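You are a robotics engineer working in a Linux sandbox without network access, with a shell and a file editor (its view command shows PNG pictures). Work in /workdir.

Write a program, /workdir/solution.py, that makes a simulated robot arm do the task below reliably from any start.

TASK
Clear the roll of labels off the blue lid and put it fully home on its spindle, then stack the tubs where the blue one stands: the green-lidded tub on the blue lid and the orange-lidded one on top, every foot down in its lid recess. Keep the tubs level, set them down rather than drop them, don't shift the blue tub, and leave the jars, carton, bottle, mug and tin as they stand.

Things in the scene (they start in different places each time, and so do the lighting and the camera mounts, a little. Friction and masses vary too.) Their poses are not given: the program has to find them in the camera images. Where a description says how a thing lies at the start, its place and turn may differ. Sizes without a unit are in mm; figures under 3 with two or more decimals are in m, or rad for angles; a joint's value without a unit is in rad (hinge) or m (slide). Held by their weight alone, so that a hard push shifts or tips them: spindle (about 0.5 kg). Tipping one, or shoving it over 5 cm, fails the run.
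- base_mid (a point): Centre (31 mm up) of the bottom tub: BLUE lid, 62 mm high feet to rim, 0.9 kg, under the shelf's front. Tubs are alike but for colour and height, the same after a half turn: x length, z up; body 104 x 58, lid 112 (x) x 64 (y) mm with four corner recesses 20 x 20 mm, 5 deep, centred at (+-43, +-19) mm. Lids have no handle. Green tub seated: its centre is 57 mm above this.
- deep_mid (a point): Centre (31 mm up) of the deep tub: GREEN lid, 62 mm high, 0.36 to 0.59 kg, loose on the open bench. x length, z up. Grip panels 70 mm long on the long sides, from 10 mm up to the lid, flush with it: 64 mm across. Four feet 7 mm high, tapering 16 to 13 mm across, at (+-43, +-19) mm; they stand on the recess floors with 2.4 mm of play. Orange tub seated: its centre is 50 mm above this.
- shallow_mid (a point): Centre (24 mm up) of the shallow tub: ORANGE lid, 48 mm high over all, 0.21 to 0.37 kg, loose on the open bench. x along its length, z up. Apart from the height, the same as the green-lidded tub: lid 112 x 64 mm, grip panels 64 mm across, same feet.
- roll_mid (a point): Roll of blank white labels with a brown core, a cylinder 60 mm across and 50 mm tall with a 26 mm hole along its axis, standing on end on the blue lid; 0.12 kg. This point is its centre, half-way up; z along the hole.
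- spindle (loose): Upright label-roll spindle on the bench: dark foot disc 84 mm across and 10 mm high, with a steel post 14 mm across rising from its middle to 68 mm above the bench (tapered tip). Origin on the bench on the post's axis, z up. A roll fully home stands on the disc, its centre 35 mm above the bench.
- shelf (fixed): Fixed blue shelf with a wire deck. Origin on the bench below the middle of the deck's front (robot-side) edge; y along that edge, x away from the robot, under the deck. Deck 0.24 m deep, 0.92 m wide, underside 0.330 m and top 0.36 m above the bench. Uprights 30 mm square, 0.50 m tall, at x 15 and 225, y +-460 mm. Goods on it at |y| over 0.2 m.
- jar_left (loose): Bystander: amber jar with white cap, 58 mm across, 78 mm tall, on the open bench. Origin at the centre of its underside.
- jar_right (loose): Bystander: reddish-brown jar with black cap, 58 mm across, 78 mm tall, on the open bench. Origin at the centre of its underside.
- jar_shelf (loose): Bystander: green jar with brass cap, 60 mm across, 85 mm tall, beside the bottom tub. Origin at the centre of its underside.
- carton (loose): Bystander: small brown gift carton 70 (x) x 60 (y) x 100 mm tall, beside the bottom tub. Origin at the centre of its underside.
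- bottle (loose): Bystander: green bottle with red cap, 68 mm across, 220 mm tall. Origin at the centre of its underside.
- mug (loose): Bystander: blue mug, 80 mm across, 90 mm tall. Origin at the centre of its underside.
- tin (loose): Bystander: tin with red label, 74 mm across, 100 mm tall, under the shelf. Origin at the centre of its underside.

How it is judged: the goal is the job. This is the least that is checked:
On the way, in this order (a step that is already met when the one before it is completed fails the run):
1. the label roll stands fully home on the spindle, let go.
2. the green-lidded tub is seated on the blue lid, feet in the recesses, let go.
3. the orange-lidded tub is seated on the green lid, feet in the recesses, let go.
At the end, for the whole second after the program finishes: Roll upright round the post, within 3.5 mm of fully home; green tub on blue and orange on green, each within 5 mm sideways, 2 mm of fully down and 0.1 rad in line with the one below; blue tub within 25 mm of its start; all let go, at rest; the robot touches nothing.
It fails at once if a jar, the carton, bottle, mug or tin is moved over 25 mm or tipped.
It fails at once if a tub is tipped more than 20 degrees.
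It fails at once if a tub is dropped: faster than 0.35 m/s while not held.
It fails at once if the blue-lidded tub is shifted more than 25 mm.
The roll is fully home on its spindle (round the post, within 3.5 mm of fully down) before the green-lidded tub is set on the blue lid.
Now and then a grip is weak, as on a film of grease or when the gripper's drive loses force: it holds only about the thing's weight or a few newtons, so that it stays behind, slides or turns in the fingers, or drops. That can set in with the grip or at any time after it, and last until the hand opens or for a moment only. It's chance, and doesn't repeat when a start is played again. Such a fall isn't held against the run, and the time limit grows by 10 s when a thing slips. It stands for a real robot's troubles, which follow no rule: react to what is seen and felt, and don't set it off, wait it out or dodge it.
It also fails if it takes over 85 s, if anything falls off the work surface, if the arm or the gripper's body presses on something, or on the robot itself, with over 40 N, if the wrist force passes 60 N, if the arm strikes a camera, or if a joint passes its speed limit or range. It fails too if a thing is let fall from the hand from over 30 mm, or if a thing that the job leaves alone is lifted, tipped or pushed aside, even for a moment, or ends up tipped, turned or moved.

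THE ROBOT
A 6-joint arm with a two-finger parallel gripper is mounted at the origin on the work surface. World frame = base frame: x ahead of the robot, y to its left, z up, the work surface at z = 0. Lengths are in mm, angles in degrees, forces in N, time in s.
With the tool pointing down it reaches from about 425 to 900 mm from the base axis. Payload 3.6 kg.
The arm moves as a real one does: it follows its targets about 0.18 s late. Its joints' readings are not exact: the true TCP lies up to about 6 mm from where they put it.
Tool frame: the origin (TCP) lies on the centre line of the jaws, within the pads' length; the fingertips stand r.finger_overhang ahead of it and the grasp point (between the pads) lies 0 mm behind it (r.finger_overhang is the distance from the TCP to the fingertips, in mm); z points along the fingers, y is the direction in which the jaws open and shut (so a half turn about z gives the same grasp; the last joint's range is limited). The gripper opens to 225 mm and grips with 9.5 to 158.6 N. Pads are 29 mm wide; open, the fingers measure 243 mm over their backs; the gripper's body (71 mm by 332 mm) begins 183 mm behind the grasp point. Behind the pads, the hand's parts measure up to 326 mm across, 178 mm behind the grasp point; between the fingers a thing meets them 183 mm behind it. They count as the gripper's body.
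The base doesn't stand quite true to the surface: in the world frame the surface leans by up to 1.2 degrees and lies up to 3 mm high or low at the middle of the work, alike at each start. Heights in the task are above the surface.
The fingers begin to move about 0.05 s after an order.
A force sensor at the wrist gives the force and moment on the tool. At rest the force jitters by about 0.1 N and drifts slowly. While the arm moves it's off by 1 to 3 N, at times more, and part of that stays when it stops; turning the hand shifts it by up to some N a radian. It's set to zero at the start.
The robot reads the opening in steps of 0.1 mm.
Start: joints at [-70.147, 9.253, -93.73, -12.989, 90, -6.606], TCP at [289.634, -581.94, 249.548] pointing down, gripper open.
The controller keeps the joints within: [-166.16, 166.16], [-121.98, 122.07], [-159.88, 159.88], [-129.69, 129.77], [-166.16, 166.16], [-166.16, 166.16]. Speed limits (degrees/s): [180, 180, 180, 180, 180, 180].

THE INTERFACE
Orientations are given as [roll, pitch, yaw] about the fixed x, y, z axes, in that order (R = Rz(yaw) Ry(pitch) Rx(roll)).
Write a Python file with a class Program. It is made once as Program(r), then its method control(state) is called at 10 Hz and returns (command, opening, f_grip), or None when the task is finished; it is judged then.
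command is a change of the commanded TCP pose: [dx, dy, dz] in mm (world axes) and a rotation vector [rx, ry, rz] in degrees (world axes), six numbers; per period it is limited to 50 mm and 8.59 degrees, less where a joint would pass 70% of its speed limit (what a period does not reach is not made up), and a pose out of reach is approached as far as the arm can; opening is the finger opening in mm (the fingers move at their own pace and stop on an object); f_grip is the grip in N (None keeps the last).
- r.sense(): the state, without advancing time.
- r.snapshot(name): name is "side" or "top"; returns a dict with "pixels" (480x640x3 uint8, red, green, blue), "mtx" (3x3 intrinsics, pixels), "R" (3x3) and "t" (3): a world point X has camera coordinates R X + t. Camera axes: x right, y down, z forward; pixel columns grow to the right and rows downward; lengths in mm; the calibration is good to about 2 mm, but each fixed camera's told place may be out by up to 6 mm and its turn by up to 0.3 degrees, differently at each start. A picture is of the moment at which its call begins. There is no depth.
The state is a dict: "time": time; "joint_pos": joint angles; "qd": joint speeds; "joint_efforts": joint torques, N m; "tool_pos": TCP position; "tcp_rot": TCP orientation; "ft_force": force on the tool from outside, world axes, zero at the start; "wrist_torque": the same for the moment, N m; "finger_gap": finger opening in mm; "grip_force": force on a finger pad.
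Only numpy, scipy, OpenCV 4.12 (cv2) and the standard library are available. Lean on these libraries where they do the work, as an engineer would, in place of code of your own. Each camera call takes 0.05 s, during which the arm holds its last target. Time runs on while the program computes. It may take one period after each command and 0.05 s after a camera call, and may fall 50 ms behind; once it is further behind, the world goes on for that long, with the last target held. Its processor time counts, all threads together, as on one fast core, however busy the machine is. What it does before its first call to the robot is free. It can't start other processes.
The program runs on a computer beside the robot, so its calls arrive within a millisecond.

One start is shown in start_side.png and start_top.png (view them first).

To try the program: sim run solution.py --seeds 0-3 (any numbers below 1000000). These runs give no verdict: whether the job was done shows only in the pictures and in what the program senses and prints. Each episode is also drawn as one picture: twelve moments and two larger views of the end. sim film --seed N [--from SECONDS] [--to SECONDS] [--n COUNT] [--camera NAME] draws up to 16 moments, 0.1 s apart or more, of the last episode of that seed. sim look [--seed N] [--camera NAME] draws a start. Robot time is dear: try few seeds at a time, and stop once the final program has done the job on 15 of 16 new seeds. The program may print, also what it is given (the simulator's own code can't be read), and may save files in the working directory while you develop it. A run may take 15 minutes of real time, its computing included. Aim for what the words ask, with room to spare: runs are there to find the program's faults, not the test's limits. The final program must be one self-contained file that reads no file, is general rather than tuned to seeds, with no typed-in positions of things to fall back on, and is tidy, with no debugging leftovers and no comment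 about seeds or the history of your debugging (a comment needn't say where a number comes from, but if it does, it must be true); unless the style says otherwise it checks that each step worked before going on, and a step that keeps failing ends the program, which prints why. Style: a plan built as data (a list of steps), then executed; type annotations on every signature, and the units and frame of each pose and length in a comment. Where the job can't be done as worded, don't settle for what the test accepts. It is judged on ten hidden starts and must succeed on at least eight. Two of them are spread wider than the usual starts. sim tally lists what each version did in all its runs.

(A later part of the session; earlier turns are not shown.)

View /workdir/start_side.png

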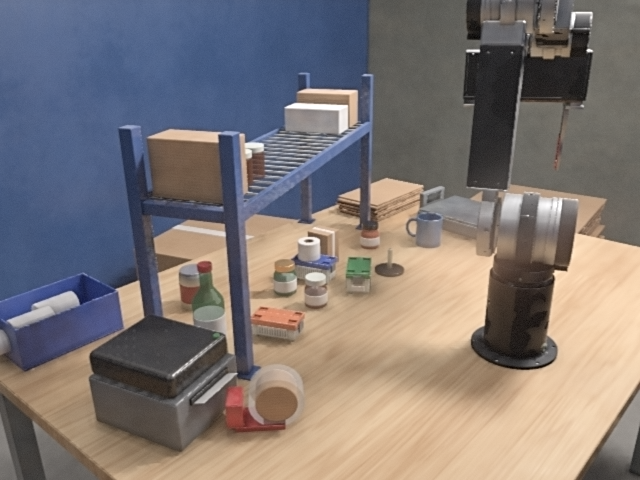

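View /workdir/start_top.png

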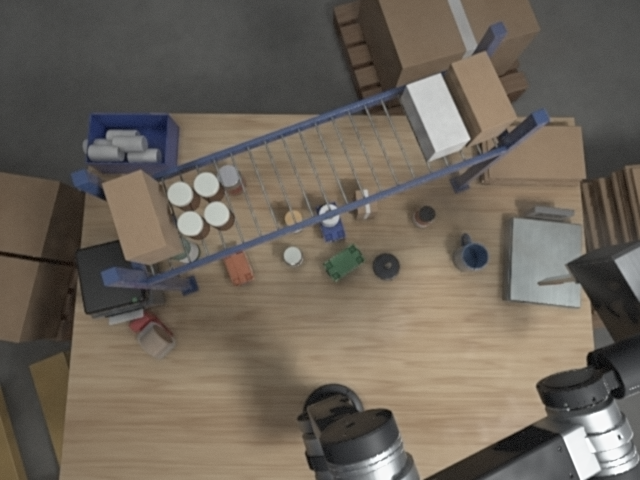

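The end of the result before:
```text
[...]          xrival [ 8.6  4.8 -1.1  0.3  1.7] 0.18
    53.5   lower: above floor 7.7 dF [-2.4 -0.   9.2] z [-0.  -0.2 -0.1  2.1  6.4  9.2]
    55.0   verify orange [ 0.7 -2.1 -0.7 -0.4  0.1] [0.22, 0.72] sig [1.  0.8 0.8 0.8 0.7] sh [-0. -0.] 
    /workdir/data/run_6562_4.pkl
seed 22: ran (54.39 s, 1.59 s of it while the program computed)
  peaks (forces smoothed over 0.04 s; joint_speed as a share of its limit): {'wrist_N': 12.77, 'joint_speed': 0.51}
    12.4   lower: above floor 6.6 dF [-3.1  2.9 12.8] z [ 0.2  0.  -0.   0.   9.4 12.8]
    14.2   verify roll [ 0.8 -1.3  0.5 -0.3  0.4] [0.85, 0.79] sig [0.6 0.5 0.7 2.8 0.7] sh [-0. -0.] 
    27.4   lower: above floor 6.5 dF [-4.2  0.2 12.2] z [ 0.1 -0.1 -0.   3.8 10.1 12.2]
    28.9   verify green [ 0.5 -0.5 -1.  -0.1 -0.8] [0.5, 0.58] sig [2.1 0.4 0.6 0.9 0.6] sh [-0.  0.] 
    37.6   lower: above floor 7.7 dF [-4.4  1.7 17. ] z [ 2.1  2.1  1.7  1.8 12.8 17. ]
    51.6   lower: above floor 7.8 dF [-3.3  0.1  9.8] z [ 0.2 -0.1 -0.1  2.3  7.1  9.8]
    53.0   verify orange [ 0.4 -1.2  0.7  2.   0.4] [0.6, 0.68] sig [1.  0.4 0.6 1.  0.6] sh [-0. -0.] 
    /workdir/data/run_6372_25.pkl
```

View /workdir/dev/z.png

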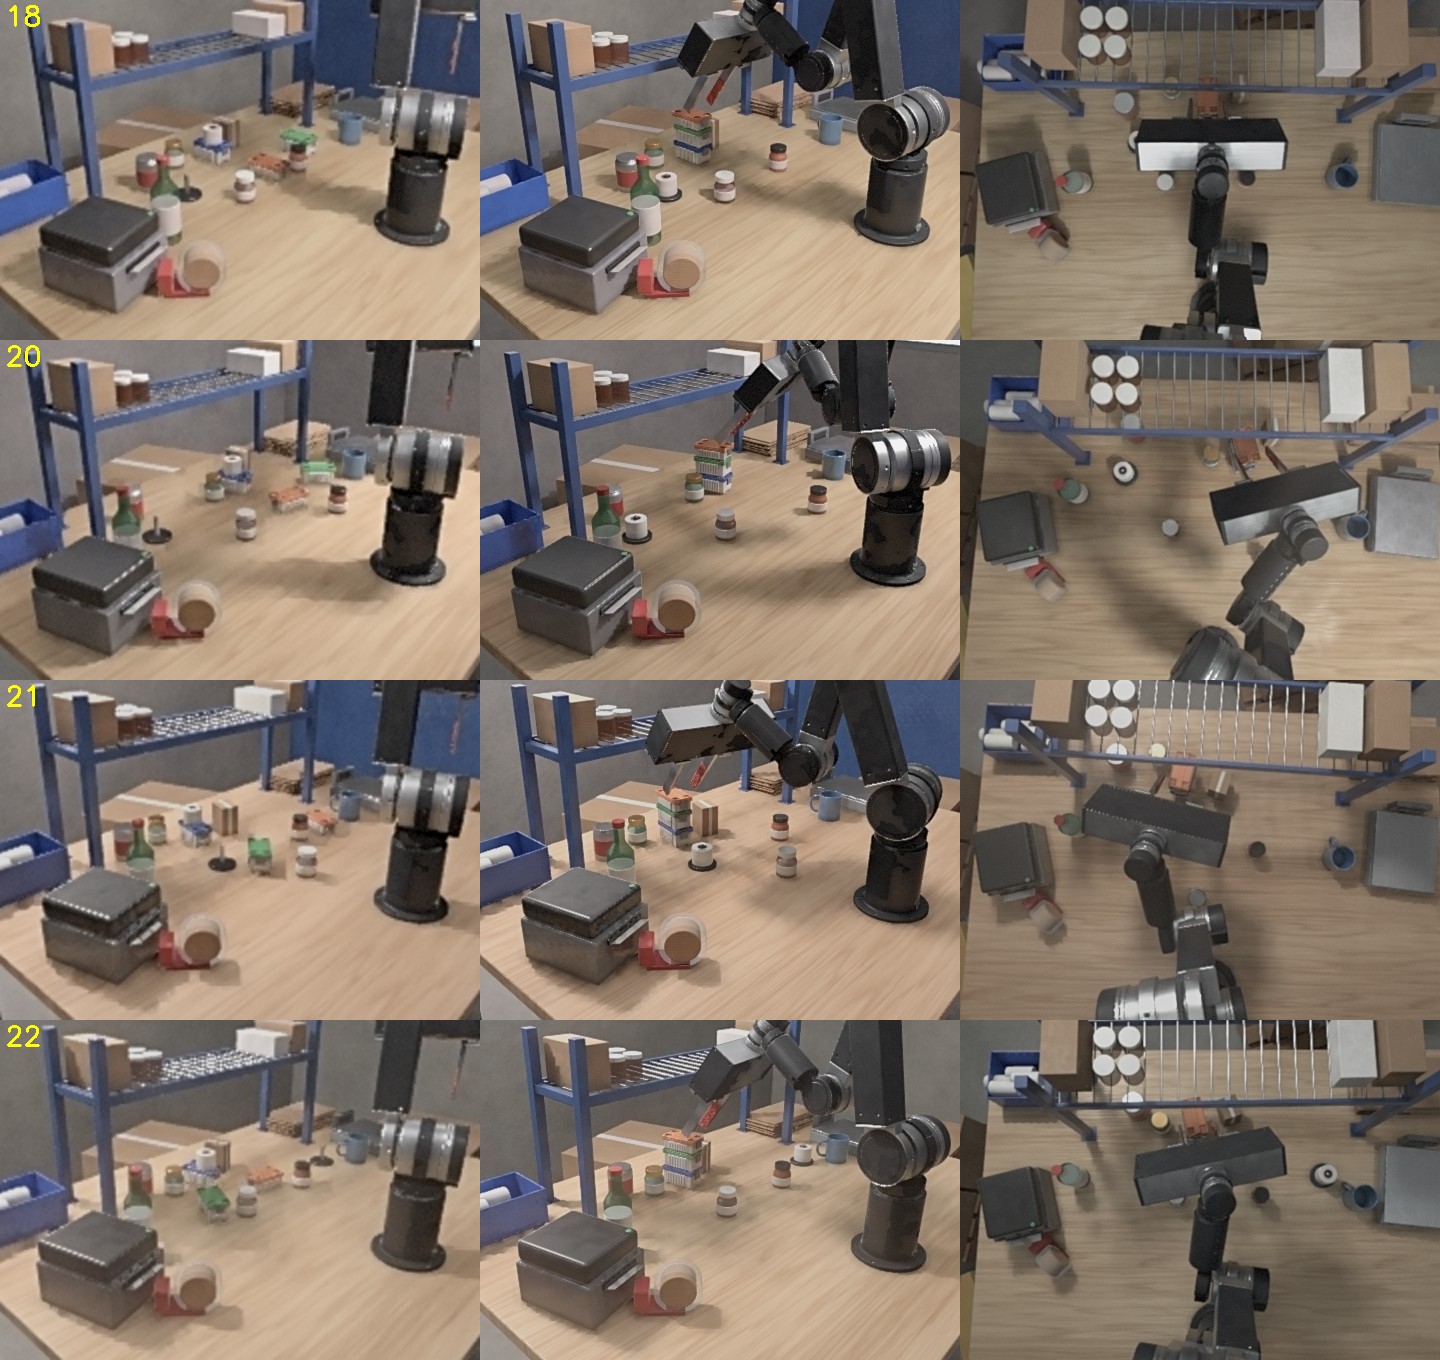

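```bash
cd /workdir; grep -E 'seed .*ran|see_hold orange|LEGS orange' dev/log.txt | cut -c1-290 | head -12;  python3 -c "
import pickle,numpy as np
np.set_printoptions(precision=1,suppress=True,linewidth=200)
for f,a,b in (('6410_29',44.5,52.7),('6388_15',39.5,48.2)):
  S,L,P=pickle.load(open('data/run_%s.pkl'%f,'rb'))
  print(L[(L[:,0]>a)&(L[:,0]<b)][::2,[0,1,2,3,4,5,11,13]])"
```

```text
seed 18: ran (60.13 s, 1.62 s of it while the program computed)
    34.2 LEGS orange [(([466.3,  -4.9,  27. ,   3.4,   0. ]), ([ 490., -270.,   27.,   20.,    0.]), ([  0.,   0., -27.,   0.,  -0.])), (([ 492.8, -269. ,   27. ,   20. ,   34.5]), ([680.5,  25.3, 141. ,  -1. ,  34.5]), ([ -3. ,   0. , -27. ,   0. , -34.5]))]
    39.7   see_hold orange [-0.2 -0.3 -0.3 -0.1 -0.1] [0.0, 0.53] sig [2.6 2.9 1.8 0.7 0.5] sh [0. 0.] 
    47.0   see_hold orange [ 3.3  2.4  0.9 -0.   1.2] [0.27, 0.33] sig [1.  0.8 1.7 0.6 0.8] sh [ 0.1 -0.2] 
    49.3   see_hold orange [ 2.  -0.5  0.1  0.  -0.5] [0.25, 0.33] sig [1.4 0.7 1.7 0.7 0.9] sh [0.4 0.1] 
    50.9   see_hold orange [-2.8 -1.6 -1.7 -0.1  1.1] [0.25, 0.33] sig [1.1 0.7 0.8 0.7 0.8] sh [-0.  0.] 
seed 20: ran (54.27 s, 1.37 s of it while the program computed)
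    35.9 LEGS orange [(([ 443.5, -100.7,   27. ,   75. ,   40.5]), ([666.9, -92.5, 141. ,  14.6,  40.5]), ([ -3. ,   0. , -27. ,   0. , -40.5]))]
    42.0   see_hold orange [ 2.8  0.4  0.8 -0.1  0. ] [0.28, 0.15] sig [1.  0.7 1.7 0.6 0.9] sh [ 0.3 -0.2] 
    43.8   see_hold orange [ 1.2 -1.4  0.5  0.   1.3] [0.25, 0.17] sig [1.2 0.8 1.7 0.7 1.1] sh [ 0.3 -0. ] 
    46.2   see_hold orange [ 1.3 -1.3 -2.  -0.1  0.4] [0.15, 0.4] sig [1.1 1.1 0.8 0.6 0.7] sh [0. 0.] 
seed 21: ran (56.31 s, 1.71 s of it while the program computed)
[[ 44.6  88.    0.    0.6  -3.4  -1.1  18.8  16.1]
 [ 44.8  88.    0.    1.2  -3.3  -1.3  20.   16.1]
 [ 45.   88.    0.    2.3  -2.5  -0.3  22.1  16.1]
 [ 45.2  88.    0.    2.5  -2.5  -0.3  22.6  16.1]
 [ 45.4  73.3   0.    2.9  -2.5  -0.4  22.6  80. ]
 [ 45.6  63.7  80.    1.9  -1.9   0.1  22.6  80. ]
 [ 45.8  63.7  80.    2.7  -3.   -4.5  23.3  80. ]
 [ 46.   63.7  80.    1.9  -2.3  -4.5  37.5  80. ]
 [ 46.2  63.7  80.    2.3  -2.7  -3.3  65.6  80. ]
 [ 46.4  63.7  80.    3.7  -2.5  -2.7  94.8  80. ]
 [ 46.6  63.7  80.    2.6  -2.4  -2.4 120.9  80. ]
 [ 46.8  63.7  80.    2.4  -2.9  -1.6 143.6  80. ]
 [ 47.   63.7  80.    2.1  -2.4  -2.8 153.4  80. ]
 [ 47.4  63.7  80.   -0.5  -3.4  -6.8 159.2  80. ]
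 [ 47.6  63.7  80.    1.   -3.8  -1.7 165.7  80. ]
 [ 47.8  63.7  80.    2.6  -3.1  -2.3 168.7  80. ]
 [ 48.   63.7  80.    3.   -2.5  -2.2 170.   80. ]
 [ 48.2  63.7  80.    4.3  -0.7  -2.8 171.3  80. ]
 [ 48.4  63.7  80.    2.   -3.7  -2.8 170.3  80. ]
 [ 48.6  63.7  80.    2.6  -2.1  -3.  169.   80. ]
 [ 48.8  63.7  80.    3.1  -1.6  -2.5 168.9  80. ]
 [ 49.   63.7  80.    2.9  -2.5  -2.9 166.7  80. ]
 [ 49.2  63.7  80.    2.9  -3.   -2.9 165.1  80. ]
 [ 49.6  63.7  80.    1.4  -5.6  -2.5 164.2  80. ]
 [ 49.8  63.7  80.    0.2  -4.5  -4.  160.1  80. ]
 [ 50.   63.7  80.    2.1  -1.8  -3.1 158.7  80. ]
 [ 50.2  63.7  80.    3.   -0.4  -3.1 158.5  80. ]
 [ 50.4  63.7  80.    2.3  -1.7  -2.8 158.8  80. ]
 [ 50.6  63.7  80.    2.7  -2.6  -2.4 156.6  80. ]
 [ 50.8  63.7  80.    2.   -2.5  -2.5 156.2  80. ]
 [ 51.1  63.9  16.3   2.   -2.7  -2.9 157.   16.3]
 [ 51.3  63.9  16.3   1.8  -3.1  -2.7 157.3  16.3]
 [ 51.5  63.9  16.3   1.7  -2.6  -2.9 154.9  16.3]
 [ 51.7  63.9  16.3   1.9  -2.6  -3.1 155.1  16.3]
 [ 51.9  63.9  16.3   1.9  -2.7  -0.8 157.9  16.3]
 [ 52.1  63.9  16.3   1.8  -2.9  -3.1 153.2  16.3]
 [ 52.3  63.9  16.3   3.6  -2.8  -2.6 149.5  16.3]
 [ 52.5  63.9  16.3   1.7  -2.8   4.  148.3  16.3]]
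[[ 39.6  88.    0.   -1.3  -9.3  -3.9  43.8  22.2]
 [ 39.8  88.    0.   -1.4  -8.4  -4.5  28.2  22.2]
 [ 40.   88.    0.   -1.5  -9.1  -3.6  24.8  22.2]
 [ 40.2  88.    0.   -1.   -9.4  -3.7  24.4  22.2]
 [ 40.4  73.3   0.   -1.2  -9.6  -3.8  24.3  80. ]
 [ 40.6  63.7  80.   -0.9  -9.6  -5.   24.3  80. ]
 [ 40.8  63.7  80.   -0.3 -11.2  -6.9  24.4  80. ]
 [ 41.   63.7  80.   -2.   -9.   -7.3  39.7  80. ]
 [ 41.2  63.7  80.   -1.9  -9.8  -6.4  69.1  80. ]
 [ 41.4  63.7  80.   -0.7  -7.8  -6.2  99.4  80. ]
 [ 41.6  63.7  80.   -1.5  -8.8  -6.5 124.9  80. ]
 [ 41.8  63.7  80.   -1.9 -11.   -5.  146.5  80. ]
 [ 42.   63.7  80.   -1.2 -10.   -5.3 156.5  80. ]
 [ 42.4  63.7  80.   -2.9  -7.2  -8.4 160.4  80. ]
 [ 42.6  63.7  80.   -2.6  -9.4  -5.6 162.2  80. ]
 [ 42.8  63.7  80.   -1.5  -9.1  -6.3 162.6  80. ]
 [ 43.   63.7  80.   -2.6  -8.3  -6.4 163.2  80. ]
 [ 43.2  63.7  80.   -2.6  -7.5  -5.9 165.5  80. ]
 [ 43.4  63.7  80.   -3.2  -8.1  -5.2 168.3  80. ]
 [ 43.6  63.7  80.   -3.3  -7.8  -6.2 165.9  80. ]
 [ 43.8  63.7  80.   -3.1  -8.1  -6.5 164.5  80. ]
 [ 44.2  63.7  80.   -3.7  -8.7  -6.5 164.1  80. ]
 [ 44.4  63.7  80.   -4.3  -8.6  -5.6 164.   80. ]
 [ 44.6  63.7  80.   -3.3  -8.4  -6.2 164.8  80. ]
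 [ 44.8  63.7  80.   -4.5  -6.6  -6.3 165.9  80. ]
 [ 45.   63.7  80.   -3.5  -5.   -5.9 166.6  80. ]
 [ 45.2  63.7  80.   -3.6  -5.1  -5.6 167.3  80. ]
 [ 45.4  63.7  80.   -5.1  -7.2  -5.4 165.9  80. ]
 [ 45.6  63.7  80.   -3.3  -4.5  -6.3 160.2  80. ]
 [ 45.8  63.7  80.   -4.2  -4.2  -5.5 158.7  80. ]
 [ 46.   63.7  80.   -3.6  -4.9  -6.8 155.7  80. ]
 [ 46.2  63.7  80.   -4.   -4.9  -6.1 154.9  80. ]
 [ 46.5  63.9  17.4  -4.4  -4.7  -6.1 154.9  17.4]
 [ 46.7  63.9  17.4  -4.3  -4.8  -6.2 154.1  17.4]
 [ 46.9  63.9  17.4  -4.4  -5.1  -6.  153.8  17.4]
 [ 47.1  63.9  17.4  -4.7  -4.9  -6.4 154.8  17.4]
 [ 47.3  63.9  17.4  -3.9  -5.4  -5.7 153.7  17.4]
 [ 47.5  63.9  17.4  -4.4  -5.2  -6.  149.3  17.4]
 [ 47.7  63.9  17.4  -4.5  -4.8  -5.4 146.5  17.4]
 [ 47.9  63.9  17.4  -5.4  -5.6  -1.  145.3  17.4]
 [ 48.1  63.9  17.4  -7.4  -6.    5.1 145.3  17.4]]
```

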